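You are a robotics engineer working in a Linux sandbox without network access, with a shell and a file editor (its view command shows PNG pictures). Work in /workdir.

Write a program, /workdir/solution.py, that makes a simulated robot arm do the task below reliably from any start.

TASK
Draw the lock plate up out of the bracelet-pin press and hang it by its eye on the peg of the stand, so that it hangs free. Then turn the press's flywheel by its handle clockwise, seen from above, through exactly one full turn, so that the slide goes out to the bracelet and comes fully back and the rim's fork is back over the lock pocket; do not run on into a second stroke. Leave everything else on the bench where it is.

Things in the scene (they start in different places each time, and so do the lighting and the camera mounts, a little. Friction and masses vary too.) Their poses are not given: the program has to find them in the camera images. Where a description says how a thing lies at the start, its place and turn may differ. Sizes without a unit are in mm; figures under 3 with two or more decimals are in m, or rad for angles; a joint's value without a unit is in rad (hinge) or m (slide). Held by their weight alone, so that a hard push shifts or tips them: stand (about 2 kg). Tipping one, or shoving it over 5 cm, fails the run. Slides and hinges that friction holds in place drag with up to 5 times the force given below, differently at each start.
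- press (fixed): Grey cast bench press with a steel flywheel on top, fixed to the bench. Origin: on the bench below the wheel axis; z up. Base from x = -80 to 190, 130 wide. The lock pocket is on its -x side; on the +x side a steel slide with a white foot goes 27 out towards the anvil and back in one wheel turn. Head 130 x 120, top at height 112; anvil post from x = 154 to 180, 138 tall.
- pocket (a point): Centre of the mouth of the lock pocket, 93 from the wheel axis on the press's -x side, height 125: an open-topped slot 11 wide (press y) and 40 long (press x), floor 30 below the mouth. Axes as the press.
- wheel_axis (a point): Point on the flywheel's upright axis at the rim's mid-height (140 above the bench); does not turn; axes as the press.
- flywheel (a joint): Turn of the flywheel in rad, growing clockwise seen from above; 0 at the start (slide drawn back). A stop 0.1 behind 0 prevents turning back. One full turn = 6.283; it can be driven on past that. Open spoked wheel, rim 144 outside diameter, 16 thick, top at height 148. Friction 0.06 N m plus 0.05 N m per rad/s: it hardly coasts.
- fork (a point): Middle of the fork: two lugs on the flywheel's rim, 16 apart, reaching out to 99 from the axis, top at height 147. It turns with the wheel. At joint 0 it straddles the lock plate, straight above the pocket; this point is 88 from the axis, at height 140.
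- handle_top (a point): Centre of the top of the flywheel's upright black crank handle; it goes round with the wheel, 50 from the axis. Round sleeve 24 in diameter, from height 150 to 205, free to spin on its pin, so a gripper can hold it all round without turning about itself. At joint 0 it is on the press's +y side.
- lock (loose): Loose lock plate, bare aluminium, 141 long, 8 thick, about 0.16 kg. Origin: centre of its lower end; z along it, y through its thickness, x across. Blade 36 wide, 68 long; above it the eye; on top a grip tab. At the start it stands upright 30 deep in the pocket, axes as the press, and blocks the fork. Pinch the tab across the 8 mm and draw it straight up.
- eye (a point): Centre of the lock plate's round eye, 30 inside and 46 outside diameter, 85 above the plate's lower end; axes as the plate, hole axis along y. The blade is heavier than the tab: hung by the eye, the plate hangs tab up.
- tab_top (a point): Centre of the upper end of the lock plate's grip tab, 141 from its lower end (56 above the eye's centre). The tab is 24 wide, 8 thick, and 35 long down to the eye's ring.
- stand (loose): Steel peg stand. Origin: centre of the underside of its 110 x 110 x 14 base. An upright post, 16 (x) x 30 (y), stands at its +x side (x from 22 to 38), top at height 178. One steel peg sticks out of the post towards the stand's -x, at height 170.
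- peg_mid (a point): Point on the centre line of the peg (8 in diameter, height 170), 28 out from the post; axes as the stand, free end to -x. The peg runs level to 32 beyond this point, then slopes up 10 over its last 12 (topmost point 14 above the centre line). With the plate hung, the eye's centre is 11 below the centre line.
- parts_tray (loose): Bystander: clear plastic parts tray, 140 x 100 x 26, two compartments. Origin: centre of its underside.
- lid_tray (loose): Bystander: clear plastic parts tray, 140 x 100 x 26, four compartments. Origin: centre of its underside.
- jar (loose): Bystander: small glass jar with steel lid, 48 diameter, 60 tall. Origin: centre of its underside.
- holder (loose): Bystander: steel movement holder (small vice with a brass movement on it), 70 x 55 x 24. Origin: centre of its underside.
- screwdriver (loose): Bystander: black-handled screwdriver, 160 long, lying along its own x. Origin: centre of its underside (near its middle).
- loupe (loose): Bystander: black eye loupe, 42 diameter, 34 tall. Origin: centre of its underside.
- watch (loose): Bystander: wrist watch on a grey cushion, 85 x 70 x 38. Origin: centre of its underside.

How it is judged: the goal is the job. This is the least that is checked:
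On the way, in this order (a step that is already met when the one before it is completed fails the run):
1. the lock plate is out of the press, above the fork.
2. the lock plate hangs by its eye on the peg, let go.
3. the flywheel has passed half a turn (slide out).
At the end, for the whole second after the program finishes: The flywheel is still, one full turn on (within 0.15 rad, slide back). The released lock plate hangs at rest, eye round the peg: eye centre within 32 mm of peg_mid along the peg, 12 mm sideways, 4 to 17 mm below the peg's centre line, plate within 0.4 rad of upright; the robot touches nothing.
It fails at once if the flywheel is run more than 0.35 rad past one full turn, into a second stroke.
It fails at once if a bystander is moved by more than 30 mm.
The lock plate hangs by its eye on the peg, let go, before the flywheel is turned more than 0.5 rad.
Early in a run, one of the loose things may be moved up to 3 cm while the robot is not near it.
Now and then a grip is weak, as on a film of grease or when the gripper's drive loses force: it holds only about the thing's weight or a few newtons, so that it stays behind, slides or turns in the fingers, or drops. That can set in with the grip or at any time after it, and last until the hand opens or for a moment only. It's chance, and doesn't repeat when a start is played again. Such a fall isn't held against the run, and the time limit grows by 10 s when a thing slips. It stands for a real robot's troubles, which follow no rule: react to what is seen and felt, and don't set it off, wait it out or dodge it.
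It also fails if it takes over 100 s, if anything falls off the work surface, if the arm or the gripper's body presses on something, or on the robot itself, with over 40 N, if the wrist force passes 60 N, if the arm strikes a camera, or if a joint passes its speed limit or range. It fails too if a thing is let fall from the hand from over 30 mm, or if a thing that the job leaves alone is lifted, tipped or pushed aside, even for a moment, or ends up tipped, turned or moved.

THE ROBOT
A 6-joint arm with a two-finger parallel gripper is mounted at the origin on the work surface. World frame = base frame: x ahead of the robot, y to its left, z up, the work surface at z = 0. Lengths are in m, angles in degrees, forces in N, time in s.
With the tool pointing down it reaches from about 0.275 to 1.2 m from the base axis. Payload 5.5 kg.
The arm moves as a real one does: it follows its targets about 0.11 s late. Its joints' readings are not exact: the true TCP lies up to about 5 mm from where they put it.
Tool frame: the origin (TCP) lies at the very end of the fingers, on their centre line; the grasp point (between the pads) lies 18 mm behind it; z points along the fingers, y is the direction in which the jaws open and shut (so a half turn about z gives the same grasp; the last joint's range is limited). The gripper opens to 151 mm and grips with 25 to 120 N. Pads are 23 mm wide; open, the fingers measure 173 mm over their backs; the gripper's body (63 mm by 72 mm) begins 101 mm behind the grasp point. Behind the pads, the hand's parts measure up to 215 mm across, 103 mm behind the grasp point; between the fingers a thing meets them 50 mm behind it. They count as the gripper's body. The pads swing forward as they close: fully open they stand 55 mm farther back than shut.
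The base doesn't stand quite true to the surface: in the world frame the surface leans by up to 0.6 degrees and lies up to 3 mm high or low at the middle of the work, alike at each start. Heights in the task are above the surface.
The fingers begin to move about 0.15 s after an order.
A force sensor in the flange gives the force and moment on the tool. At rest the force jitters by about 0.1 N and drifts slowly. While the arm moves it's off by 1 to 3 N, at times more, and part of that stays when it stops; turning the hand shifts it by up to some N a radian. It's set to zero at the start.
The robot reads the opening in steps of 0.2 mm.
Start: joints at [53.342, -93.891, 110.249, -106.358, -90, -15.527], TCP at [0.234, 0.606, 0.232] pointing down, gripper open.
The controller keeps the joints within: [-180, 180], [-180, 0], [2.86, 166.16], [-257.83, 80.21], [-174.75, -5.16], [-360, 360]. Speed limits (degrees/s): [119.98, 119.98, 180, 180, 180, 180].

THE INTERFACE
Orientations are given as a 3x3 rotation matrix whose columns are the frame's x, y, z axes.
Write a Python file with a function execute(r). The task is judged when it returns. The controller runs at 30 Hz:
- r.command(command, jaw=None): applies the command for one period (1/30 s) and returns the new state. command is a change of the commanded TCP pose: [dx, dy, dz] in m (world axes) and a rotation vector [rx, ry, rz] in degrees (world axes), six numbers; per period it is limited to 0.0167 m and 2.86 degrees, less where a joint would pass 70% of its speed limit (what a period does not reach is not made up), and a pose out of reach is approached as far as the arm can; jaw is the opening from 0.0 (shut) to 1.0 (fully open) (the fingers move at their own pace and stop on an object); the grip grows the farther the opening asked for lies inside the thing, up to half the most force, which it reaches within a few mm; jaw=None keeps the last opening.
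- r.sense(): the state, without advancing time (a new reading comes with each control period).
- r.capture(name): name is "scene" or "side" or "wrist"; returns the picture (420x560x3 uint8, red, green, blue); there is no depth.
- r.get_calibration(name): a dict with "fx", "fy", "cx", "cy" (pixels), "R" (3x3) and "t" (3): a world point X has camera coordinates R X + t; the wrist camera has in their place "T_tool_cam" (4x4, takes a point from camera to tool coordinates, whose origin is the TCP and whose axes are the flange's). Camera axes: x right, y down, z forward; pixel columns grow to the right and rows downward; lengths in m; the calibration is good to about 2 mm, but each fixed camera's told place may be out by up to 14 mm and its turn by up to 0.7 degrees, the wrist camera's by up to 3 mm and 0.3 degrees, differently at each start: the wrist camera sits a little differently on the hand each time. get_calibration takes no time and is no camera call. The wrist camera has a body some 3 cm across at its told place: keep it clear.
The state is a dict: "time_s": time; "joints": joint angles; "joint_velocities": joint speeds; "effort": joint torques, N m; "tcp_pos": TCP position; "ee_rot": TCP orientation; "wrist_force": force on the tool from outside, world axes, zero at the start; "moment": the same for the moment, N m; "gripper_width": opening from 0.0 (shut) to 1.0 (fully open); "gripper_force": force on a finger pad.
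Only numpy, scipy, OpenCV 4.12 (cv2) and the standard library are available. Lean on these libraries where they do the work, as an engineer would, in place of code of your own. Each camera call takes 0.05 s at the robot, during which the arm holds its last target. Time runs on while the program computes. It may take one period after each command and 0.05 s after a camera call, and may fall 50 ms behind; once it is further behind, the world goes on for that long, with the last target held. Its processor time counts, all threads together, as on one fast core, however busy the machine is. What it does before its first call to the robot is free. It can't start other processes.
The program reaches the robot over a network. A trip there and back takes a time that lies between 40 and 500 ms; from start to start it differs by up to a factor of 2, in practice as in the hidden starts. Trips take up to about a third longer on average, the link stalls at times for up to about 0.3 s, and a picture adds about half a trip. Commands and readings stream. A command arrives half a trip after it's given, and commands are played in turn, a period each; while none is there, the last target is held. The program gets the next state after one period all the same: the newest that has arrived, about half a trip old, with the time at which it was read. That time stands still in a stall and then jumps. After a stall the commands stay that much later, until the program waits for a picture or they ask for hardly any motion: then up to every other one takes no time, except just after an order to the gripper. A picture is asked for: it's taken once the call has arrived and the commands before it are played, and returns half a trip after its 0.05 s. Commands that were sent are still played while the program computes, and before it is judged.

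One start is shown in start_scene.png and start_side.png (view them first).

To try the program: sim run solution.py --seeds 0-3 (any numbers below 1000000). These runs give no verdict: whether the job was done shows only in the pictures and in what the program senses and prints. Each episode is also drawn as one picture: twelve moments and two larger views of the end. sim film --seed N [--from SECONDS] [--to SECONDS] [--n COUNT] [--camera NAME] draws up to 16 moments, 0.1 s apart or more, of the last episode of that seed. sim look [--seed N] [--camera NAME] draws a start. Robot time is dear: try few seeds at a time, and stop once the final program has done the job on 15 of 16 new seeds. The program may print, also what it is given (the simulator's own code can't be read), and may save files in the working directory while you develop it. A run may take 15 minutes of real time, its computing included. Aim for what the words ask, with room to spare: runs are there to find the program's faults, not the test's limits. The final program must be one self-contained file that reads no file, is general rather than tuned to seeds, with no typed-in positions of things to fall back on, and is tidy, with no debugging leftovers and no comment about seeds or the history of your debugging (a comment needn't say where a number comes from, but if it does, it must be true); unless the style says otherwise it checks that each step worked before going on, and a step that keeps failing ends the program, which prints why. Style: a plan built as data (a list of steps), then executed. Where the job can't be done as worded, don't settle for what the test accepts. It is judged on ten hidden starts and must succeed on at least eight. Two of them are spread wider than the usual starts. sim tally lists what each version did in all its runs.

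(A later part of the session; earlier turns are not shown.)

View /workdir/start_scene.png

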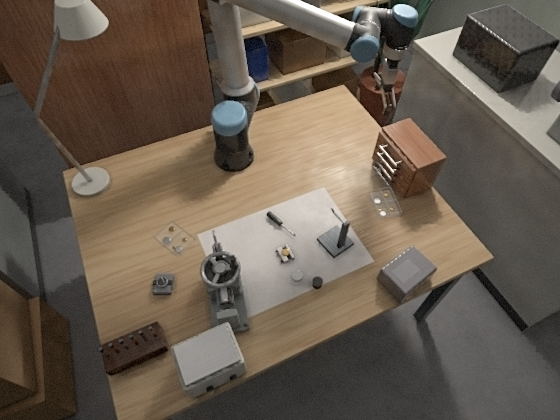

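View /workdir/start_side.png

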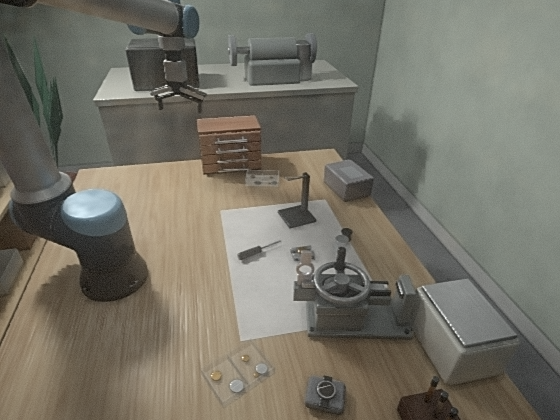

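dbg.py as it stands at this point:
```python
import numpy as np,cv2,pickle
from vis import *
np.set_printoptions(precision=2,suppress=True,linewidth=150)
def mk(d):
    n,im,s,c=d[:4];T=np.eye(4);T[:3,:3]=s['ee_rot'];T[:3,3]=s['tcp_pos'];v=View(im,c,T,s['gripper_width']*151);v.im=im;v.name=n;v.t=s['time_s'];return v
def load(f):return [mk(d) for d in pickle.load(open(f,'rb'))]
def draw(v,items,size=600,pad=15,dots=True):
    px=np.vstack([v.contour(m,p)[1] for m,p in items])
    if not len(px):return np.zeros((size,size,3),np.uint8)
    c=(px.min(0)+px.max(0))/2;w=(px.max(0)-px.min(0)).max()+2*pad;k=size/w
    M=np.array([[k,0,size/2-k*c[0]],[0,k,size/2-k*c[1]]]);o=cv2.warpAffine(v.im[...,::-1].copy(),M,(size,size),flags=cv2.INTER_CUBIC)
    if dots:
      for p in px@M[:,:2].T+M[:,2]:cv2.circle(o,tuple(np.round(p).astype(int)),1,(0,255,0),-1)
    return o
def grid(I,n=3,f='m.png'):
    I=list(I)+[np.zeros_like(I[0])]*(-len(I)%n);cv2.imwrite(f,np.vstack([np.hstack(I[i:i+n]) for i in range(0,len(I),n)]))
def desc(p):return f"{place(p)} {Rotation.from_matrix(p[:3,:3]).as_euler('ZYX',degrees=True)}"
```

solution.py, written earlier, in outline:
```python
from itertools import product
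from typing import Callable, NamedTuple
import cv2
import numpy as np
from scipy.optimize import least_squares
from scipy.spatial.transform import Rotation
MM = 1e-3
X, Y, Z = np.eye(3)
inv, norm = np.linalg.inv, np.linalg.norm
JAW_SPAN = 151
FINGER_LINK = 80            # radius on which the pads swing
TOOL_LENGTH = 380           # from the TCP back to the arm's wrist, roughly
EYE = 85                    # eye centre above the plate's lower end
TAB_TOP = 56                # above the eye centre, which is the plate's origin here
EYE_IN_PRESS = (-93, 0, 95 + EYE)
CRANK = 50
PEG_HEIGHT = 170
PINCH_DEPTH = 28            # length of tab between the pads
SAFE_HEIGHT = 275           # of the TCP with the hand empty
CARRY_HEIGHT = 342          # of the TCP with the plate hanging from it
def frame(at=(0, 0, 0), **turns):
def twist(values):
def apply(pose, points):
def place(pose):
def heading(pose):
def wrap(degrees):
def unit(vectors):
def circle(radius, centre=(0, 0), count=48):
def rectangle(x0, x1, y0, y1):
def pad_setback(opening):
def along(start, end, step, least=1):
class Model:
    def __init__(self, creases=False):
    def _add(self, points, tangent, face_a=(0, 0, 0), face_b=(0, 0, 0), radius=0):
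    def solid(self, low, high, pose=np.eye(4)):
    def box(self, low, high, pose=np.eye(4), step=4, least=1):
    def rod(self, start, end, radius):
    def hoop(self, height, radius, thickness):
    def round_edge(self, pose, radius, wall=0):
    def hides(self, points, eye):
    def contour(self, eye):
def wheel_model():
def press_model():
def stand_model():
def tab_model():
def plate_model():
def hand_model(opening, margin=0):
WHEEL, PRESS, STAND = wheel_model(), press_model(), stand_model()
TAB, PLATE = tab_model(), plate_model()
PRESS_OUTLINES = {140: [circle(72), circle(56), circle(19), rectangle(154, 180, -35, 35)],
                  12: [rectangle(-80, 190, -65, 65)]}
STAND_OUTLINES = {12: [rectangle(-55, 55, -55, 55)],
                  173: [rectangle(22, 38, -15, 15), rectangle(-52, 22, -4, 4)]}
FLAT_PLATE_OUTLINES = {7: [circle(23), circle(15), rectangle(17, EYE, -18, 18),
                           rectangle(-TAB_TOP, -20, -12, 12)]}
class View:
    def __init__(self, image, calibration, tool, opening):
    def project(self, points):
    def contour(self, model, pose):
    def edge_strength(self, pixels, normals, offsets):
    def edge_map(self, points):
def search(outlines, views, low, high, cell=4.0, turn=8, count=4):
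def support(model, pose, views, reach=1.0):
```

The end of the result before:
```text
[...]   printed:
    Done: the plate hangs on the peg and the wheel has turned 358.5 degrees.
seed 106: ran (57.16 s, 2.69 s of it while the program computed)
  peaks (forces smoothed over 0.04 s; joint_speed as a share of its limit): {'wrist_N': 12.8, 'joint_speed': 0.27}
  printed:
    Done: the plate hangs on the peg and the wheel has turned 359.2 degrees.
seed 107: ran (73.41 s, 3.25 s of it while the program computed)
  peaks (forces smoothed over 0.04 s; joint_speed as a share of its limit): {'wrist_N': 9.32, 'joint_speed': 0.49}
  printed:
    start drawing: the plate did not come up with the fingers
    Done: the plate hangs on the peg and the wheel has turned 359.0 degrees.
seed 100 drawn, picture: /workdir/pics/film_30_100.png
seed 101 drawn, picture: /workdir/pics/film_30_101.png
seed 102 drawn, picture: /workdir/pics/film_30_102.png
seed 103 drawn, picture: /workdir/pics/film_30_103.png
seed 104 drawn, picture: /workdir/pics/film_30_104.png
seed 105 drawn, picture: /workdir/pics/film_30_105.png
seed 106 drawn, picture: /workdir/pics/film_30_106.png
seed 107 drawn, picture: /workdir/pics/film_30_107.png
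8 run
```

```bash
cd /workdir; sim run solution.py --seeds 108-115
```

```bash
cd /workdir; sed -n 365,900p solution.py
```

```text
seed 108: ran (69.38 s, 2.83 s of it while the program computed)
  peaks (forces smoothed over 0.04 s; joint_speed as a share of its limit): {'wrist_N': 7.31, 'joint_speed': 0.52}
  printed:
    start drawing: the plate did not come up with the fingers
    Done: the plate hangs on the peg and the wheel has turned 359.6 degrees.
seed 109: ran (61.54 s, 2.64 s of it while the program computed)
  peaks (forces smoothed over 0.04 s; joint_speed as a share of its limit): {'wrist_N': 24.21, 'joint_speed': 0.35}
  printed:
    Done: the plate hangs on the peg and the wheel has turned 359.0 degrees.
seed 110: ran (59.03 s, 2.66 s of it while the program computed)
  peaks (forces smoothed over 0.04 s; joint_speed as a share of its limit): {'wrist_N': 13.5, 'joint_speed': 0.27}
  printed:
    Done: the plate hangs on the peg and the wheel has turned 359.0 degrees.
seed 111: ran (55.83 s, 2.76 s of it while the program computed)
  peaks (forces smoothed over 0.04 s; joint_speed as a share of its limit): {'wrist_N': 7.72, 'joint_speed': 0.53}
  printed:
    Done: the plate hangs on the peg and the wheel has turned 358.9 degrees.
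seed 112: ran (61.46 s, 2.97 s of it while the program computed)
  peaks (forces smoothed over 0.04 s; joint_speed as a share of its limit): {'wrist_N': 11.38, 'joint_speed': 0.49}
  printed:
    Done: the plate hangs on the peg and the wheel has turned 359.3 degrees.
seed 113: ran (59.84 s, 2.67 s of it while the program computed)
  peaks (forces smoothed over 0.04 s; joint_speed as a share of its limit): {'wrist_N': 11.69, 'joint_speed': 0.55}
  printed:
    Done: the plate hangs on the peg and the wheel has turned 359.4 degrees.
seed 114: ran (57.76 s, 2.72 s of it while the program computed)
  peaks (forces smoothed over 0.04 s; joint_speed as a share of its limit): {'wrist_N': 9.48, 'joint_speed': 0.32}
  printed:
    Done: the plate hangs on the peg and the wheel has turned 358.9 degrees.
seed 115: ran (59.11 s, 2.8 s of it while the program computed)
  peaks (forces smoothed over 0.04 s; joint_speed as a share of its limit): {'wrist_N': 8.28, 'joint_speed': 0.27}
  printed:
    Done: the plate hangs on the peg and the wheel has turned 359.1 degrees.
seed 108 drawn, picture: /workdir/pics/film_38_108.png
seed 109 drawn, picture: /workdir/pics/film_38_109.png
seed 110 drawn, picture: /workdir/pics/film_38_110.png
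seed 111 drawn, picture: /workdir/pics/film_38_111.png
seed 112 drawn, picture: /workdir/pics/film_38_112.png
seed 113 drawn, picture: /workdir/pics/film_38_113.png
seed 114 drawn, picture: /workdir/pics/film_38_114.png
seed 115 drawn, picture: /workdir/pics/film_38_115.png
8 run
```

```text


def pinch_slip(view, gripped):
    """How the plate has slid and swung in a pinch, as a pose in its frame as first gripped.

    The camera sees the plate edge-on, so only the short edges across its thickness tell.
    Gravity keeps the plate upright, so a swing has to show more clearly than a slide.
    """
    points, _, normals = view.contour(PLATE, gripped)
    across = abs(points[:, 1]) < 2.5 * MM
    points, normals = points[across], normals[across]
    slides, swings = (a.ravel() for a in np.meshgrid(np.arange(-4, 25, 0.5), np.arange(-15, 15.1, 0.5)))
    pivots = np.outer(TAB_TOP - (PINCH_DEPTH - slides) / 2, Z) * MM
    turns = Rotation.from_rotvec(np.outer(swings, Y), degrees=True)
    shifts = pivots - turns.apply(pivots) - np.outer(slides, Z) * MM
    pixels = view.project(apply(gripped, points @ turns.as_matrix().transpose(0, 2, 1) + shifts[:, None]))
    strength = np.mean([view.edge_strength(track, np.broadcast_to(normal, track.shape), np.zeros(1))[:, 0]
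                        for track, normal in zip(pixels.transpose(1, 0, 2), normals)], axis=0)
    best = np.argmax(strength - 0.002 * abs(slides) - 0.012 * abs(swings))
    return frame(shifts[best] / MM, y=swings[best])


# ---------------------------------------------------------------- motion

class StepFailed(Exception):
    """A step's check did not hold."""


class PlateLost(StepFailed):
    """The plate is no longer in the hand."""


def require(condition, otherwise):
    if not condition:
        raise StepFailed(otherwise)


def down(at, turn=0):
    """Tool pose pointing straight down."""
    return frame(at, z=turn, x=180)


def at_height(pose, height):
    return frame(Z * (height - place(pose)[2])) @ pose


def spin(tool):
    """Heading of the hand, taken from its jaw axis so that it holds for a tilted hand too."""
    return np.degrees(np.arctan2(tool[0, 1], -tool[1, 1]))


def reachable(tool):
    """Whether fingers and wrist keep clear of the robot's own base and shoulder."""
    return min(norm(place(tool @ frame(-back * Z))[:2]) for back in (0, TOOL_LENGTH)) > 240


class Arm:
    """Smooth, watched motion on top of the controller's small steps."""

    RATE = 30

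    def __init__(self, robot):
        self.robot = robot
        self.state = robot.sense()
        self.target = self.pose
        self.empty_below = None     # while the plate is held: the opening that means it is gone
        self.lost_at = None         # where the hand was when it last lost the plate

    @property
    def pose(self):
        return np.vstack([np.c_[self.state["ee_rot"], self.state["tcp_pos"]], (0, 0, 0, 1)])

    @property
    def opening(self):
        return self.state["gripper_width"] * JAW_SPAN

    @property
    def force(self):
        return np.array(self.state["wrist_force"])

    def step(self, goal, opening=None):
        turn = Rotation.from_matrix(goal[:3, :3] @ self.target[:3, :3].T).as_rotvec(degrees=True)
        jaw = None if opening is None else opening / JAW_SPAN
        self.state = self.robot.command(np.r_[goal[:3, 3] - self.target[:3, 3], turn], jaw)
        self.target = goal
        if self.empty_below and self.opening < self.empty_below:
            self.empty_below, self.lost_at = None, self.pose
            raise PlateLost("the plate slipped out of the fingers")

    def hold(self, seconds=0.17):
        """Keep still; returns the mean wrist force."""
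        forces = []
        for _ in range(round(seconds * self.RATE)):
            self.step(self.target)
            forces.append(self.force)
        return np.mean(forces, axis=0)

    def progress(self, seconds, ramp=0.45):
        """Shares of the way, period by period, for a cruise of so many seconds with soft ends."""
        speeds = np.convolve(np.ones(int(seconds * self.RATE) + 1), np.hamming(round(ramp * self.RATE)))
        return np.cumsum(speeds) / speeds.sum()

    def path(self, start, goal, speed):
        """Poses along a straight line. Long turns of the hand go round by its forward heading."""
        shift, swing = place(goal) - place(start), spin(goal) - spin(start)
        if abs(wrap(swing)) < 45:
            swing = wrap(swing)
        rest = Rotation.from_matrix((inv(frame(z=swing) @ start) @ goal)[:3, :3]).as_rotvec(degrees=True)
        seconds = max(norm(shift) / speed, np.hypot(swing, norm(rest)) / 65, min(norm(shift) / 100, 0.4))
        for share in self.progress(seconds):
            pose = twist(np.r_[0, 0, 0, share * swing * Z]) @ start @ twist(np.r_[0, 0, 0, share * rest])
            pose[:3, 3] = start[:3, 3] + share * shift * MM
            yield pose

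    def arrived(self):
        miss = inv(self.target) @ self.pose
        return (norm(place(miss)) < 0.7 and norm(miss[:3, :3] - np.eye(3)) < 0.007
                and norm(self.state["joint_velocities"]) < 0.7)

    def feel(self, *goals, speed, limit, opening=None):
        """Go through poses at a speed in mm/s; False if the force changes by more than limit N.

        The hand then returns to where the force was first felt.
        """
        require(all(map(reachable, goals)), "the place is too close to the robot's base")
        before, load = self.force, np.zeros(3)

        def poses():
            for goal in goals:
                yield from self.path(self.target, goal, speed)
            for _ in range(2 * self.RATE):
                if not self.arrived():
                    yield self.target

        for pose in poses():
            self.step(pose, opening)
            opening = None
            load += (self.force - before - load) / 2
            if norm(load) > limit:
                for back in self.path(self.target, self.pose, 200):
                    self.step(back)
                self.hold(0.4)
                return False
        return True

    def move(self, *goals, speed=300, opening=None):
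        """Go through poses in free space, making up once for steps the controller cut short."""
        for _ in range(2):
            if not self.feel(*goals, speed=speed, limit=32, opening=opening):
                raise StepFailed("the hand ran into something")
            if self.arrived():
                return
            self.target, goals = self.pose, goals[-1:]
        raise StepFailed("the pose is out of reach")

    def travel(self, goal, opening=JAW_SPAN):
        """Take the empty hand to a pose by a way that passes above everything on the bench."""
        if place(self.target)[2] < SAFE_HEIGHT - 10:
            for pose in self.path(self.target, at_height(self.target, SAFE_HEIGHT), 200):
                self.step(pose)
        above = [at_height(goal, SAFE_HEIGHT)] if place(goal)[2] < SAFE_HEIGHT - 10 else []
        self.move(*above, goal, opening=opening)

    def set_jaws(self, opening):
        """Order an opening and wait until the fingers have reached it or stopped on something."""
        self.empty_below = None
        first = self.opening
        self.step(self.target, opening)
        for _ in range(15):
            before, then = self.opening, self.state["time_s"]
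            self.hold()
            started = abs(self.opening - first) > 1 or abs(self.opening - opening) < 1
            if started and abs(self.opening - before) < 0.3 and self.state["time_s"] > then + 0.1:
                return

    def look(self):
        image = self.robot.capture("wrist")
        self.state = self.robot.sense()
        return View(image, self.robot.get_calibration("wrist"), self.pose, self.opening)


# ---------------------------------------------------------------- the job

WORK_AREA = ((250, -500), (850, 500))
SURVEY_POSES = [down((570, y, 560)) for y in (30, 220, -180)]
ON_BENCH = (20, 20, 3, 0, 0, 10)    # freedom of a thing that stands on the bench
GOOD_SUPPORT = 0.36                 # least support that counts as having seen a thing
POCKET_SUPPORT = 0.25               # less for the tab over the pocket, where nothing resembles it
CRANK_SPEED = 38                    # degrees per second
CRANK_YIELD = 0.07                  # mm per second and N
GRIP_STIFFNESS = 9                  # N per mm, sideways, with the handle in the fingers
OPEN, OPEN_FLAT = 48, 42            # openings on approach: in general, and to the plate lying flat
PINCH = down((0, 0, TAB_TOP - PINCH_DEPTH))
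# Grips on a plate lying flat: across the tab's width, the hand leaning a little away from the blade.
FLAT_GRIPS = [frame((0, 0, 41), x=-90 - lean, z=90) for lean in (15, 27, 6)]
LYING = frame((0, 0, 4), z=90, x=-90)   # the plate in the frame of its flat outline


class Job:
    """What is known about the scene, and the steps that act on it."""

    def __init__(self, robot):
        self.arm = Arm(robot)
        self.surveys = []
        self.press = self.stand = self.plate = self.wheel = None
        self.press_views = None     # pictures of the press, kept until something is touched
        self.stand_views = []       # the latest pictures of the stand in its present place
        self.sight_error = 0.0      # how far along the jaw axis the camera misplaces things
        self.grip = PINCH           # the tool in the plate's frame
        self.gripped = None         # the plate in the tool's frame, as first gripped
        self.held = None            # the same, as last seen
        self.unloaded = None        # wrist force just before the handle was gripped
        self.turned = 0.0           # the wheel's clockwise turn

    # -- looking

    def view_press(self):
        if self.press_views is None:
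            views = []
            for side in (50, -50):
                self.arm.travel(self.press @ down((-35, side, 295)))
                views.append(self.arm.look())
            self.press_views = views
        return self.press_views

    def over_stand(self, height):
        return self.stand @ down((-100, -30, height), 90)

    def relocate_stand(self, view):
        """The stand is loose, so search for it anew around its last known place."""
        centre = place(self.stand)[:2]
        guesses = search(STAND_OUTLINES, [view], centre - 60, centre + 60)
        stand, score = best_fit(STAND, guesses + [self.stand], [view], ON_BENCH)
        require(score > GOOD_SUPPORT, "the stand is not seen clearly")
        if norm(place(stand)[:2] - centre) > 6:
            self.stand_views = []
        self.stand_views = self.stand_views[-1:] + [view]
        self.stand, _ = fit(STAND, stand, self.stand_views, ON_BENCH)

    def measure_held(self, view):
        """Update the plate's pose in the hand; returns how far it has slid out."""
        gripped = view.tool @ self.gripped
        if self.grip is PINCH:
            self.held = self.gripped @ pinch_slip(view, gripped)
        else:
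            pivot = place(self.grip)
            guesses = [gripped @ frame(pivot, x=droop) @ frame(-pivot) for droop in (0, -10, 10, 20)]
            plate, score = best_fit(PLATE, guesses, [view], (2, 0, 3, 8, 2, 0), pivot=pivot)
            self.held = inv(view.tool) @ plate
        return -place(inv(self.gripped) @ self.held)[2]

    def take_aim(self):
        """Measure the plate in the hand and, unless the hand lies level and cannot see it, the stand."""
        view = self.arm.look()
        self.measure_held(view)
        if self.grip is PINCH:
            self.relocate_stand(view)

    def on_peg(self, x, height):
        """Pose of the upright plate with its eye at a place in the plane of the peg."""
        return self.stand @ frame((x, 0, height), z=90)

    def eye_to(self, x, height):
        return self.on_peg(x, height) @ inv(self.held)

    def has_room(self, tool, opening):
        """Whether the hand can come straight down to a pose without meeting the press or the stand."""
        points = np.vstack([apply(inv(tool) @ pose, model.edges[:, :3])
                            for model, pose in ((PRESS, self.press), (STAND, self.stand))])
        far_below = apply(inv(tool), -100 * Z)
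        return reachable(tool) and not hand_model(opening, margin=6).hides(points, far_below).any()

    # -- steps

    def survey(self):
        self.arm.travel(SURVEY_POSES[len(self.surveys)])
        self.surveys.append(self.arm.look())
        found = [best_fit(model, search(outlines, self.surveys, *WORK_AREA), self.surveys[-1:], ON_BENCH)
                 for model, outlines in ((PRESS, PRESS_OUTLINES), (STAND, STAND_OUTLINES))]
        (press, press_score), (stand, stand_score) = found
        if press_score > GOOD_SUPPORT:
            self.press = press
        if stand_score > GOOD_SUPPORT:
            self.stand = stand
        require(self.press is not None, "the press is not seen")
        require(self.stand is not None, "the stand is not seen")

    def measure_press(self):
        self.press_views = None
        press, score = fit(PRESS, self.press, self.view_press(), ON_BENCH, reaches=(12, 8, 5, 3, 2))
        require(score > GOOD_SUPPORT, "the press is not seen clearly")
        self.press = press

    def find_in_pocket(self):
        seated, lost_at = self.press @ frame(EYE_IN_PRESS), self.arm.lost_at
        if lost_at is not None and norm((place(lost_at) - place(seated))[:2]) > 200:
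            raise PlateLost("the plate fell far from the pocket")
        views, self.press_views = self.view_press(), None
        foot = -EYE * Z
        guesses = [seated @ frame(foot, x=lean) @ frame(-foot) for lean in np.arange(-4.5, 5, 1.5)]
        plate, _ = best_fit(PLATE, guesses, views, (1, 1, 0, 1, 1, 1), reaches=(5, 3, 2), pivot=foot)
        score = support(TAB, plate, views)
        if score < POCKET_SUPPORT:
            raise PlateLost("the plate is not in the pocket")
        # A sideways lean is left out: the closing fingers set the plate upright.
        self.plate = seated @ frame(place(inv(seated) @ plate @ PINCH) * X)

    def pinch_tab(self):
        arm, goal = self.arm, self.plate @ PINCH
        arm.travel(at_height(goal, SAFE_HEIGHT - 5), opening=OPEN)
        require(arm.feel(at_height(goal, 248), speed=100, limit=8) and arm.feel(goal, speed=50, limit=8),
                "the fingers hit something on the way to the tab")
        arm.set_jaws(0)
        if not 2.5 < arm.opening < 10:
            arm.set_jaws(OPEN)
            raise StepFailed("the fingers did not close on the tab")
        view = arm.look()
        guesses = [view.tool @ inv(PINCH) @ frame((x, y, 0)) for x in (-2, 0, 2) for y in (-3, -1.5, 0, 1.5, 3)]
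        plate, _ = best_fit(PLATE, guesses, [view], (2, 2, 0, 0, 1, 0), reaches=(3, 2), pivot=place(PINCH))
        self.grip, self.gripped = PINCH, inv(view.tool) @ plate
        self.sight_error = 0.6 * place(self.gripped)[1]     # a noisy reading, so trusted in part
        arm.empty_below = 2

    def start_drawing(self):
        """Begin the lift and check the hold while the pocket would still catch the plate."""
        arm, start = self.arm, self.arm.target
        free = arm.feel(frame(20 * Z) @ start, speed=40, limit=25)
        slip = self.measure_held(arm.look())
        if not free or slip > 6 or arm.state["gripper_force"] < 30:
            above_floor = place(arm.target)[2] - place(start)[2] - slip
            arm.feel(frame(min(0, 5 - above_floor) * Z) @ arm.target, speed=8, limit=4)
            arm.set_jaws(OPEN)
            raise StepFailed("the plate did not come up with the fingers")

    def lift(self):
        self.arm.move(at_height(self.arm.target, CARRY_HEIGHT), speed=130)

    def carry_to_stand(self):
        arm = self.arm
        if self.grip is PINCH:
            arm.move(self.over_stand(CARRY_HEIGHT))
        else:
            arm.move(at_height(self.eye_to(-95, 0), CARRY_HEIGHT))
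        self.take_aim()

    def line_up(self):
        arm = self.arm
        arm.move(self.eye_to(-95, PEG_HEIGHT + 10), speed=200)
        if self.grip is PINCH:
            self.take_aim()

    def thread(self):
        """Pass the eye over the peg's raised tip, down its slope and along it."""
        arm = self.arm
        arm.move(self.eye_to(-66, PEG_HEIGHT + 10), speed=100)
        arm.hold()
        over_tip = self.eye_to(-46, PEG_HEIGHT + 7)
        if not arm.feel(over_tip, self.eye_to(-12, PEG_HEIGHT - 2), speed=25, limit=3.2):
            if place(inv(self.stand) @ arm.target @ self.held)[0] > -46:
                arm.move(over_tip, speed=40)
            arm.move(self.eye_to(-95, PEG_HEIGHT + 10), speed=60)
            self.stand_views = []
            raise StepFailed("the plate bumped the peg")

    def let_go(self):
        arm = self.arm
        arm.feel(self.eye_to(-10, PEG_HEIGHT - 8), speed=8, limit=2)
        arm.set_jaws(arm.opening + 22)

    def check_hanging(self):
        """Look for the tab above the peg, short of the post, whose top looks much like it."""
        arm = self.arm
        arm.travel(self.over_stand(SAFE_HEIGHT))
        view = arm.look()
        self.relocate_stand(view)
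        guesses = [self.on_peg(x, PEG_HEIGHT - 11) for x in range(-34, 0, 6)]
        plate, _ = best_fit(PLATE, guesses, [view], (1, 5, 0, 3, 4, 8), reaches=(6, 3, 2))
        if support(TAB, plate, [view]) < GOOD_SUPPORT:
            raise PlateLost("the plate is not on the peg")

    def find_on_bench(self):
        arm = self.arm
        centre = place(self.plate if arm.lost_at is None else arm.lost_at)[:2]
        arm.travel(down((max(centre[0] + 30, 350), centre[1], 400)))
        views = [arm.look()]
        outlines = search(FLAT_PLATE_OUTLINES, views, centre - 240, centre + 240, cell=2.5, turn=6, count=8)
        plate, _ = best_fit(PLATE, [pose @ LYING for pose in outlines], views, (5, 0, 5, 0, 5, 0), reaches=(4, 2))
        flat, views = plate @ inv(LYING), []
        for side in (60, -60):
            viewpoint = flat @ down((-30, side, SAFE_HEIGHT))
            viewpoint[:2, 3] *= max(1, 290 / norm(place(viewpoint)[:2]))
            arm.travel(viewpoint)
            views.append(arm.look())
        guesses = [flat @ frame((0, 0, rise), y=slope) @ LYING
                   for rise, slope in ((0, 0), (14, 0), (12, 8), (8, -8), (24, 16), (16, -16))]
        self.plate, score = best_fit(PLATE, guesses, views, (5, 2, 5, 2, 5, 2))
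        require(score > GOOD_SUPPORT, "the plate is not seen on the bench")

    def pick_up(self):
        """Feel for the bench on both sides of the tab, then grip just above it."""
        grips = [grip for grip in FLAT_GRIPS if self.has_room(self.plate @ grip, OPEN_FLAT)]
        require(grips, "the plate lies where the hand cannot get at it")
        arm, goal = self.arm, self.plate @ grips[0]
        arm.travel(at_height(goal, SAFE_HEIGHT), opening=OPEN_FLAT)
        require(arm.feel(frame(70 * Z) @ goal, speed=150, limit=10)
                and arm.feel(frame(8 * Z) @ goal, speed=45, limit=6),
                "the fingers hit something on the way to the plate")
        arm.feel(frame(-9 * Z) @ goal, speed=6, limit=2.5)
        arm.move(frame((pad_setback(OPEN_FLAT) - pad_setback(20) + 1.2) * Z) @ arm.target)
        arm.set_jaws(0)
        if not 16 < arm.opening < 26:
            arm.set_jaws(OPEN_FLAT)
            raise StepFailed("the fingers did not close on the tab")
        self.grip, self.gripped = grips[0], inv(grips[0])
        self.held = self.gripped
        arm.empty_below = 12

    def measure_wheel(self):
        """Find the wheel's angle, counting whole turns from where the hand last had it."""
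        self.press_views = None
        views = self.view_press()
        guesses = [self.press @ frame(z=-angle) for angle in range(0, 360, 6)]
        guesses.sort(key=lambda guess: -support(WHEEL, guess, views[:1], reach=2.5))
        wheel, score = best_fit(WHEEL, guesses[:4], views, (1, 1, 1, 0, 0, 8), reaches=(5, 3, 2))
        require(score > GOOD_SUPPORT, "the flywheel is not seen clearly")
        self.wheel = wheel
        self.turned += wrap(-heading(inv(self.press) @ wheel) - self.turned)

    def grip_handle(self):
        """Take the handle lightly, stepping aside until both fingers bear on it alike."""
        arm = self.arm
        goal = down(place(self.wheel @ frame((0, CRANK, 176))), heading(self.press))
        goal = goal @ frame(-self.sight_error * Y)
        arm.travel(frame(40 * Z) @ goal, opening=OPEN)
        require(arm.feel(goal, speed=50, limit=8), "the fingers hit something on the way to the handle")
        self.unloaded = arm.hold()
        arm.set_jaws(21.5)
        for _ in range(3):
            push = (arm.force - self.unloaded) @ goal[:3, 1]
            if abs(push) < 5:
                break
            arm.feel(arm.target @ frame(push / GRIP_STIFFNESS * Y), speed=10, limit=45)
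            arm.hold(0.4)
        if arm.state["gripper_force"] < 8:
            arm.set_jaws(OPEN)
            raise StepFailed("no firm hold on the handle")

    def crank(self):
        """Lead the handle round to one full turn, yielding to any load that does not turn the wheel."""
        arm, first = self.arm, self.turned

        def outward(angle):
            return (self.press @ frame(z=-angle))[:3, 1]

        hub = frame(-CRANK * outward(first)) @ arm.target
        shares = np.r_[np.zeros(10), arm.progress(abs(360 - first) / CRANK_SPEED, ramp=1.0), np.ones(15)]
        trouble = None
        for angle in first + shares * (360 - first):
            arm.step(frame(CRANK * outward(angle)) @ hub)
            self.turned = angle
            load = arm.force - self.unloaded
            radial = unit((place(arm.pose) - place(hub)) * (1, 1, 0))
            hub = frame((radial * (load @ radial) + Z * load[2]) * CRANK_YIELD / arm.RATE) @ hub
            if arm.state["gripper_force"] < 8:
                trouble = "the hold on the handle is gone"
            elif norm(load) > 18:
                trouble = "the handle resists"
            if trouble:
                break
        arm.set_jaws(OPEN)
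        require(trouble is None, trouble)

    def check_turn(self):
        self.measure_wheel()
        require(abs(self.turned - 360) < 3.5, f"the wheel stands at {self.turned:.0f} degrees")


class Step(NamedTuple):
    name: str
    action: Callable
    if_failed: str = ""     # where to go on when its check fails; by default it is repeated
    if_lost: str = ""       # where to go on when the plate is not where it should be
    then: str = ""          # where to go on when it worked; by default the next step


PLAN = [
    Step("survey", Job.survey),
    Step("measure press", Job.measure_press),
    Step("find plate in pocket", Job.find_in_pocket, if_lost="check hanging"),
    Step("pinch tab", Job.pinch_tab, if_failed="find plate in pocket"),
    Step("start drawing", Job.start_drawing, if_failed="find plate in pocket", if_lost="find plate in pocket"),
    Step("lift plate", Job.lift, if_lost="find plate in pocket"),
    Step("carry to stand", Job.carry_to_stand, if_lost="find plate in pocket"),
    Step("line up", Job.line_up, if_lost="check hanging"),
    Step("thread eye", Job.thread, if_failed="lift plate", if_lost="check hanging"),
    Step("let go", Job.let_go, if_lost="check hanging"),
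    Step("check hanging", Job.check_hanging, if_lost="find plate on bench"),
    Step("measure wheel", Job.measure_wheel),
    Step("grip handle", Job.grip_handle, if_failed="measure wheel"),
    Step("crank", Job.crank, if_failed="check turn"),
    Step("check turn", Job.check_turn, if_failed="grip handle", then="done"),
    # Reached only when the plate has fallen.
    Step("find plate on bench", Job.find_on_bench, if_failed="find plate in pocket"),
    Step("pick plate up", Job.pick_up, if_failed="find plate on bench", if_lost="find plate on bench",
         then="lift plate"),
]
MAX_FAILURES = 3


def execute(r):
    job = Job(r)
    names = [step.name for step in PLAN] + ["done"]
    failures = dict.fromkeys(names, 0)
    name = names[0]
    while name != "done":
        index = names.index(name)
        step = PLAN[index]
        try:
            step.action(job)
            name = step.then or names[index + 1]
        except StepFailed as why:
            failures[name] += 1
            print(f"{name}: {why}")
            if failures[name] == MAX_FAILURES:
                print(f"Giving up: '{name}' failed {MAX_FAILURES} times.")
                return
            name = step.if_lost if isinstance(why, PlateLost) else step.if_failed or name
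    print(f"Done: the plate hangs on the peg and the wheel has turned {job.turned:.1f} degrees.")
```

```bash
cd /workdir; python3 -c "
import cv2,numpy as np,glob
I=[]
for s in range(100,116):
    im=cv2.imread(glob.glob(f'pics/film_*_{s}.png')[0])
    a=cv2.resize(im[715:965,100:320],(220,250));b=cv2.resize(im[830:1080,810:1070],(260,250))
    o=np.hstack([a,b]);cv2.putText(o,str(s),(2,245),0,.6,(0,255,255),2);I.append(o)
cv2.imwrite('m.png',np.vstack([np.hstack(I[i:i+4]) for i in range(0,16,4)]))"
sed -i 's/plate, score = best_fit(PLATE, guesses, \[view\], (2, 0, 3/plate, _ = best_fit(PLATE, guesses, [view], (2, 0, 3/' solution.py
sed -i "s/z,n,w,k,h={.*/z,n,w,k,h={'5419':(.30,0,12,8,0)}.get(tag,(.33,42,12,8,0))/" inject.py
cat solution.py inject.py logtail.py > dev_drop.py; sim run dev_drop.py --seeds 2; sim run dev_drop.py --seeds 10-11
```

View /workdir/m.png

```text
seed 2: stopped at 33.72 s: the arm or the gripper's body pressed on something with over 40 N (gripper body on parts_chest_drawer0_c6) (33.72 s, 2.59 s of it while the program computed)
  peaks (forces smoothed over 0.04 s; joint_speed as a share of its limit): {'wrist_N': 45.93, 'joint_speed': 0.55}
  printed:
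    tag 5419
    INJECT 16.9583 [0.41 0.34 0.32]
    carry to stand: the plate slipped out of the fingers
    find plate in pocket: the plate is not in the pocket
    check hanging: the plate is not on the peg
seed 2 drawn, picture: /workdir/pics/film_39_2.png
1 run
seed 10: ran (85.13 s, 2.94 s of it while the program computed)
  peaks (forces smoothed over 0.04 s; joint_speed as a share of its limit): {'wrist_N': 33.5, 'joint_speed': 0.56}
  printed:
    tag 7db0
    INJECT 18.4333 [0.45 0.05 0.34]
    carry to stand: the plate slipped out of the fingers
    find plate in pocket: the plate fell far from the pocket
    check hanging: the plate is not on the peg
    Done: the plate hangs on the peg and the wheel has turned 358.7 degrees.
seed 11: ran (84.43 s, 3.22 s of it while the program computed)
  peaks (forces smoothed over 0.04 s; joint_speed as a share of its limit): {'wrist_N': 37.26, 'joint_speed': 0.53}
  printed:
    tag f960
    INJECT 19.0667 [0.52 0.08 0.34]
    carry to stand: the plate slipped out of the fingers
    find plate in pocket: the plate fell far from the pocket
    check hanging: the plate is not on the peg
    Done: the plate hangs on the peg and the wheel has turned 359.0 degrees.
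seed 10 drawn, picture: /workdir/pics/film_41_10.png
seed 11 drawn, picture: /workdir/pics/film_41_11.png
2 run
```

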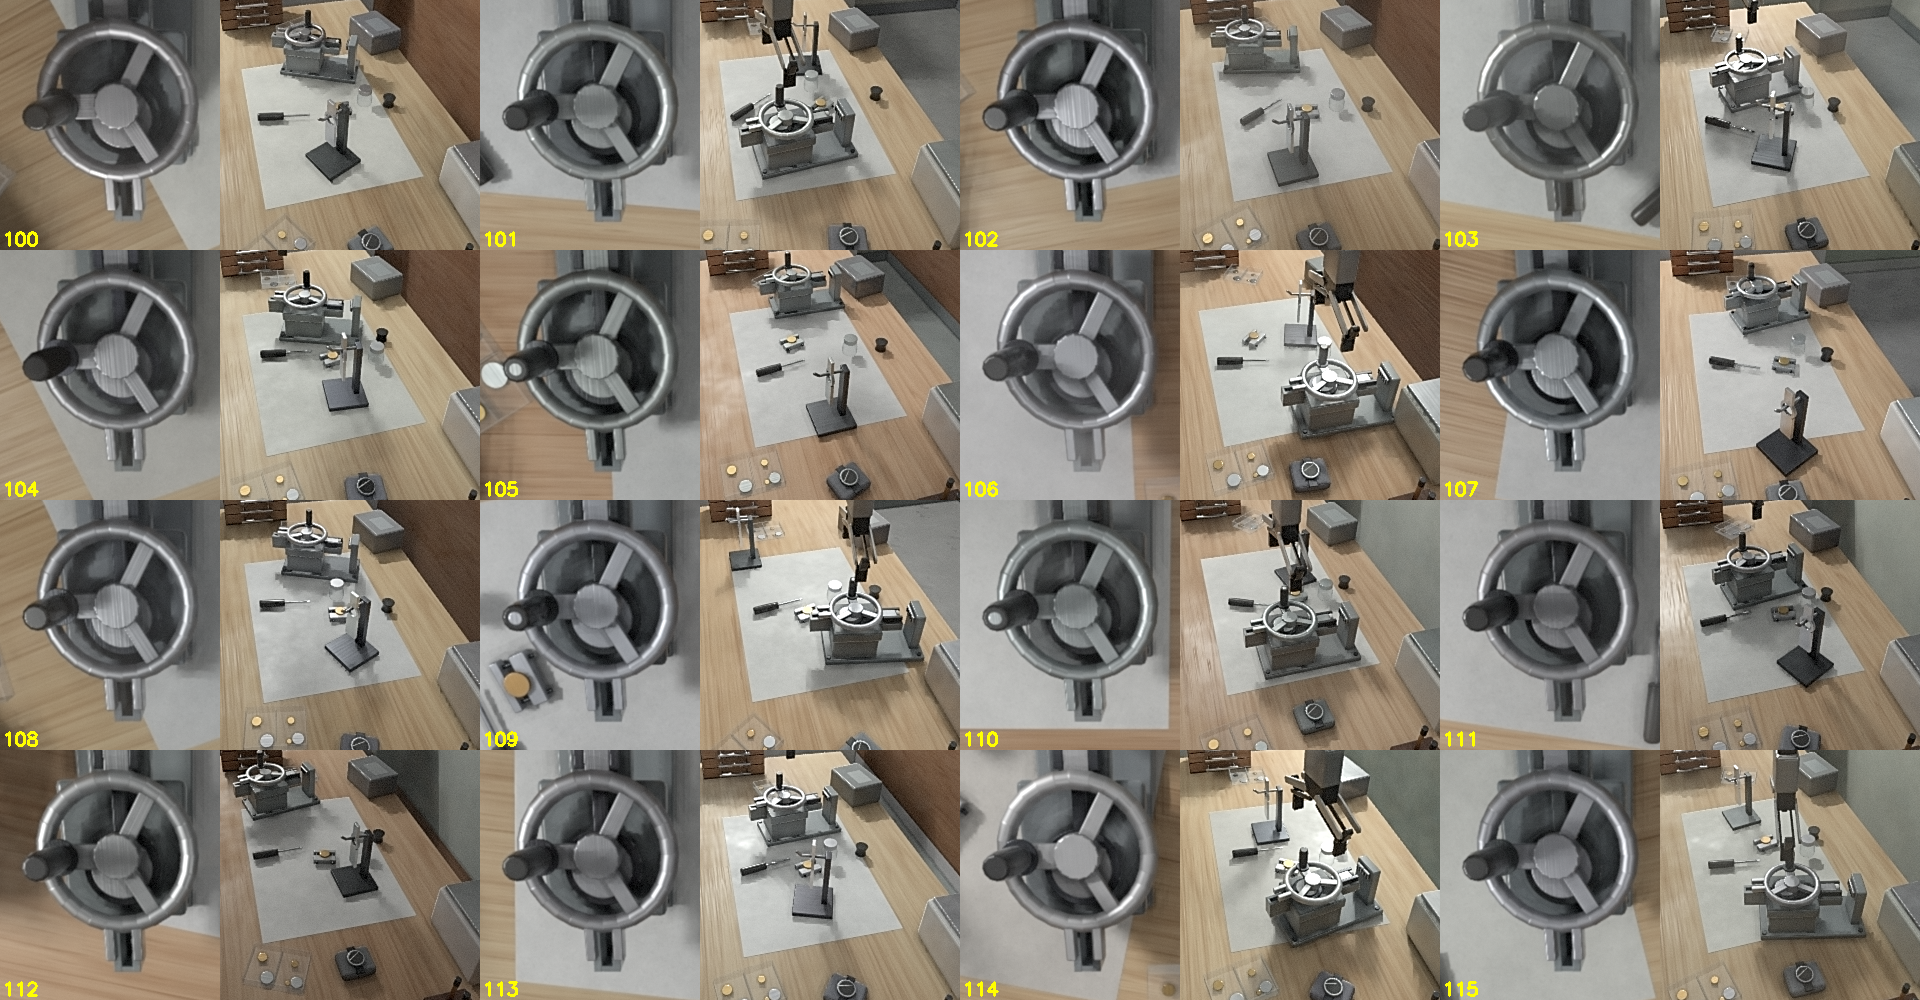

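```bash
cd /workdir; f=$(sim film --seed 110 --from 30 --to 33 --n 4 --camera wrist | grep -o '/workdir[^ ]*png'); cp $f m.png; python3 - <<'E'
from dbg import *
for t in ('7db0','f960','5419'):
    L=pickle.load(open(f'data/{t}.log','rb'));s=max(L,key=lambda s:norm(s['wrist_force'])) if t!='5419' else L[-1];print(t,s['time_s'],s['tcp_pos']*1000,s['wrist_force'],s['gripper_width']*151)
E
sim tally; grep -nE 'DBG|seed|open\(' solution.py; python3 -c "import solution"
```

View /workdir/m.png

```text
7db0 36.8333 [ 552.6  -210.49   -1.32] [-9.23  4.02 32.81] 42.04568965517242
f960 36.025 [ 492.11 -256.42   -0.45] [-10.53   3.75  35.36] 42.04568965517242
5419 33.6 [384.09 499.77 110.06] [-4.03  1.65  0.11] 42.04568965517242
version 1, p0.py: 1 runs, on seeds 0; peak wrist force 0 N, highest fall 0 mm, largest shift of a thing to be left alone 0 mm
version 2, p1.py: 1 runs, on seeds 0; peak wrist force 3 N, highest fall 0 mm, largest shift of a thing to be left alone 0 mm
version 3, dev.py: 2 runs, on seeds 0-1; peak wrist force 60 N, highest fall 39 mm, largest shift of a thing to be left alone 0 mm
version 4, dev.py: 4 runs, on seeds 0-3; peak wrist force 26 N, highest fall 0 mm, largest shift of a thing to be left alone 0 mm
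version 5, dev.py: 8 runs, on seeds 4-11; peak wrist force 33 N, highest fall 5 mm, largest shift of a thing to be left alone 0 mm
version 6, dev_drop.py: 2 runs, on seeds 9-10; peak wrist force 68 N, highest fall 179 mm, largest shift of a thing to be left alone 0 mm
version 7, dev_drop.py: 4 runs, on seeds 0-3; peak wrist force 50 N, highest fall 156 mm, largest shift of a thing to be left alone 0 mm
version 8, solution.py: 16 runs, on seeds 100-115; peak wrist force 24 N, highest fall 5 mm, largest shift of a thing to be left alone 0 mm
version 9, dev_drop.py: 3 runs, on seeds 2,10-11; peak wrist force 46 N, highest fall 195 mm, largest shift of a thing to be left alone 0 mm
The program as it stands hasn't run.
```

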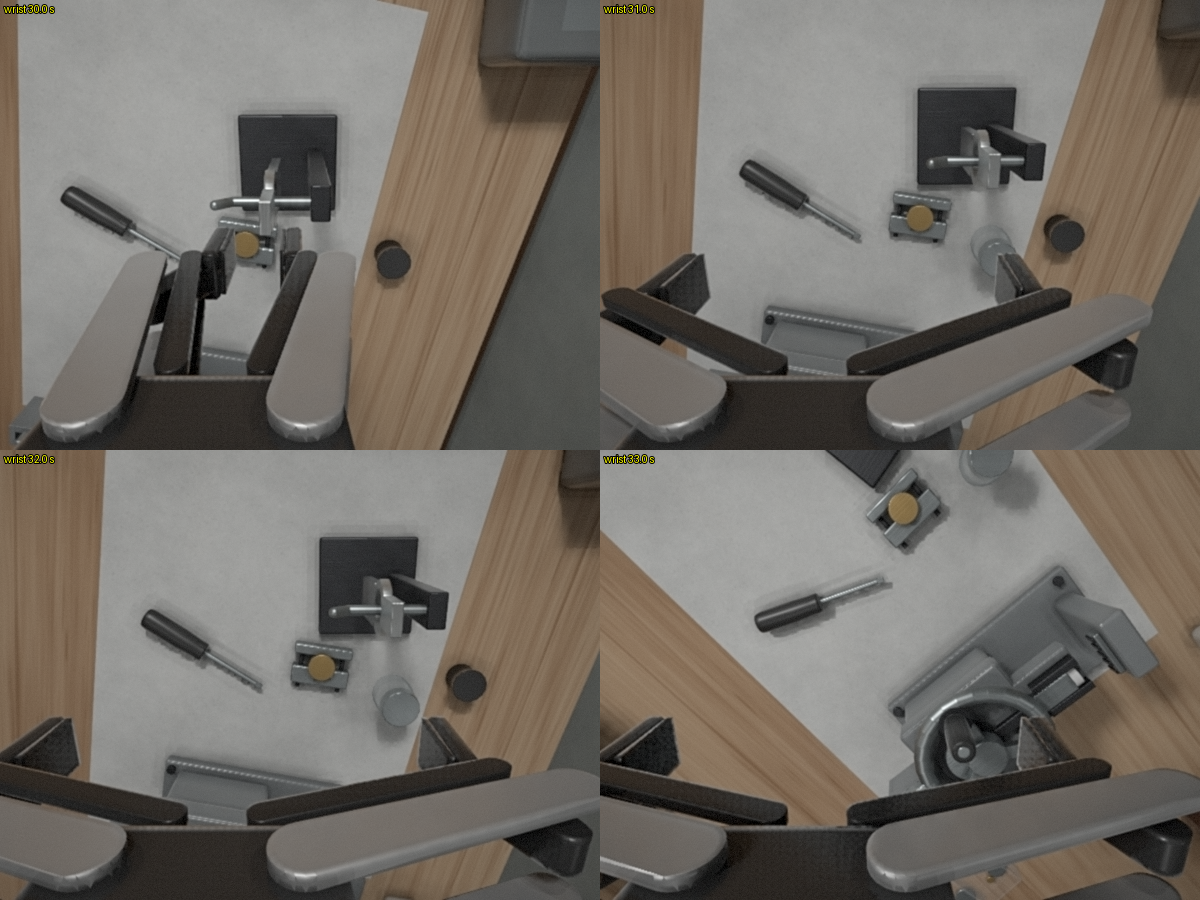

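```bash
cd /workdir; python3 - <<'E'
s=open('solution.py').read()
def rep(a,b):
    global s
    assert a in s,a
    s=s.replace(a,b)
rep("speed=6, limit=2.5","speed=3.5, limit=2.5")
rep('''        """Whether the hand can come straight down to a pose without meeting the press or the stand."""
''','''        """Whether the hand can come straight down to a pose, in the work area and clear of press and stand."""
        if abs(place(tool)[1]) > WORK_AREA[1][1] - 70:
            return False
''')
open('solution.py','w').write(s)
E
cat solution.py inject.py > dev_drop.py; sim run dev_drop.py --seeds 11; sim run solution.py --seeds 116-117; sim tally | tail -3
```

```text
seed 11: ran (84.54 s, 2.5 s of it while the program computed)
  peaks (forces smoothed over 0.04 s; joint_speed as a share of its limit): {'wrist_N': 18.79, 'joint_speed': 0.53}
  printed:
    INJECT 18.2583 [0.51993978 0.0851631  0.34265541]
    carry to stand: the plate slipped out of the fingers
    find plate in pocket: the plate fell far from the pocket
    check hanging: the plate is not on the peg
    Done: the plate hangs on the peg and the wheel has turned 359.0 degrees.
seed 11 drawn, picture: /workdir/pics/film_42_11.png
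1 run
seed 116: ran (62.95 s, 2.96 s of it while the program computed)
  peaks (forces smoothed over 0.04 s; joint_speed as a share of its limit): {'wrist_N': 18.66, 'joint_speed': 0.49}
  printed:
    Done: the plate hangs on the peg and the wheel has turned 359.6 degrees.
seed 117: ran (60.21 s, 2.77 s of it while the program computed)
  peaks (forces smoothed over 0.04 s; joint_speed as a share of its limit): {'wrist_N': 11.15, 'joint_speed': 0.54}
  printed:
    Done: the plate hangs on the peg and the wheel has turned 358.4 degrees.
seed 116 drawn, picture: /workdir/pics/film_44_116.png
seed 117 drawn, picture: /workdir/pics/film_44_117.png
2 run
version 9, dev_drop.py: 3 runs, on seeds 2,10-11; peak wrist force 46 N, highest fall 195 mm, largest shift of a thing to be left alone 0 mm
version 10, dev_drop.py: 1 runs, on seeds 11; peak wrist force 19 N, highest fall 193 mm, largest shift of a thing to be left alone 0 mm
version 11, solution.py as it stands: 2 runs, on seeds 116-117; peak wrist force 19 N, highest fall 2 mm, largest shift of a thing to be left alone 0 mm
```

```bash
cd /workdir; python3 -c "
import cv2,numpy as np
cv2.imwrite('m.png',np.vstack([cv2.imread(f'pics/film_{n}.png')[675:] for n in ('42_11','44_116','44_117')]))"
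```

View /workdir/m.png

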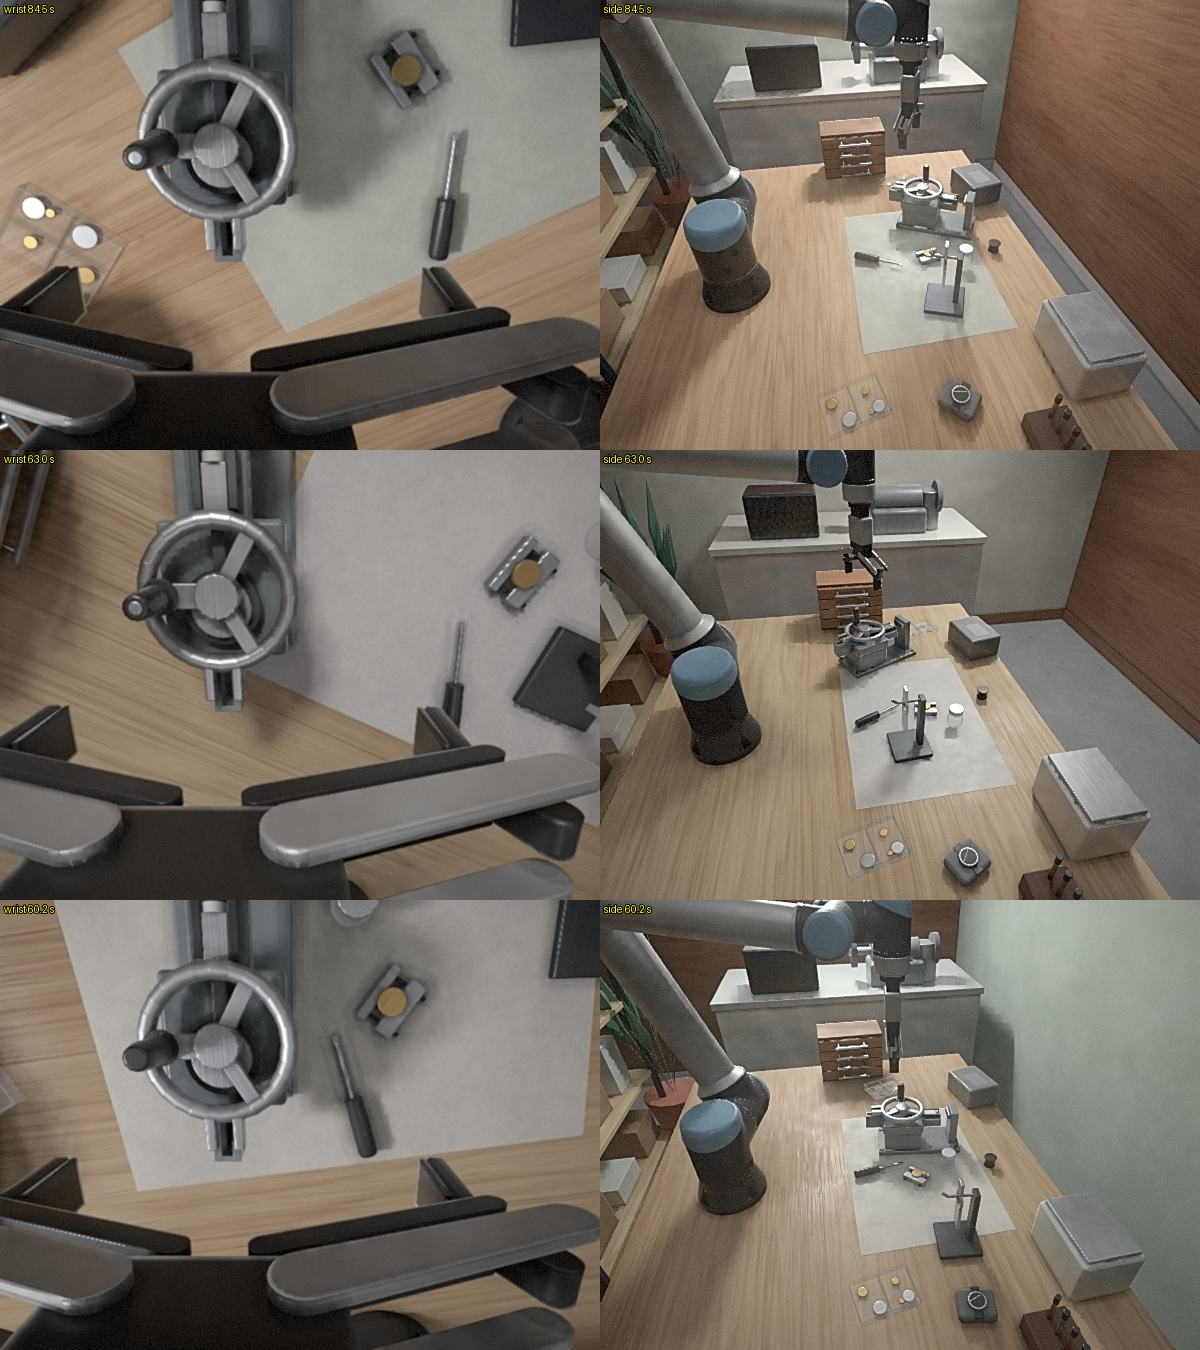

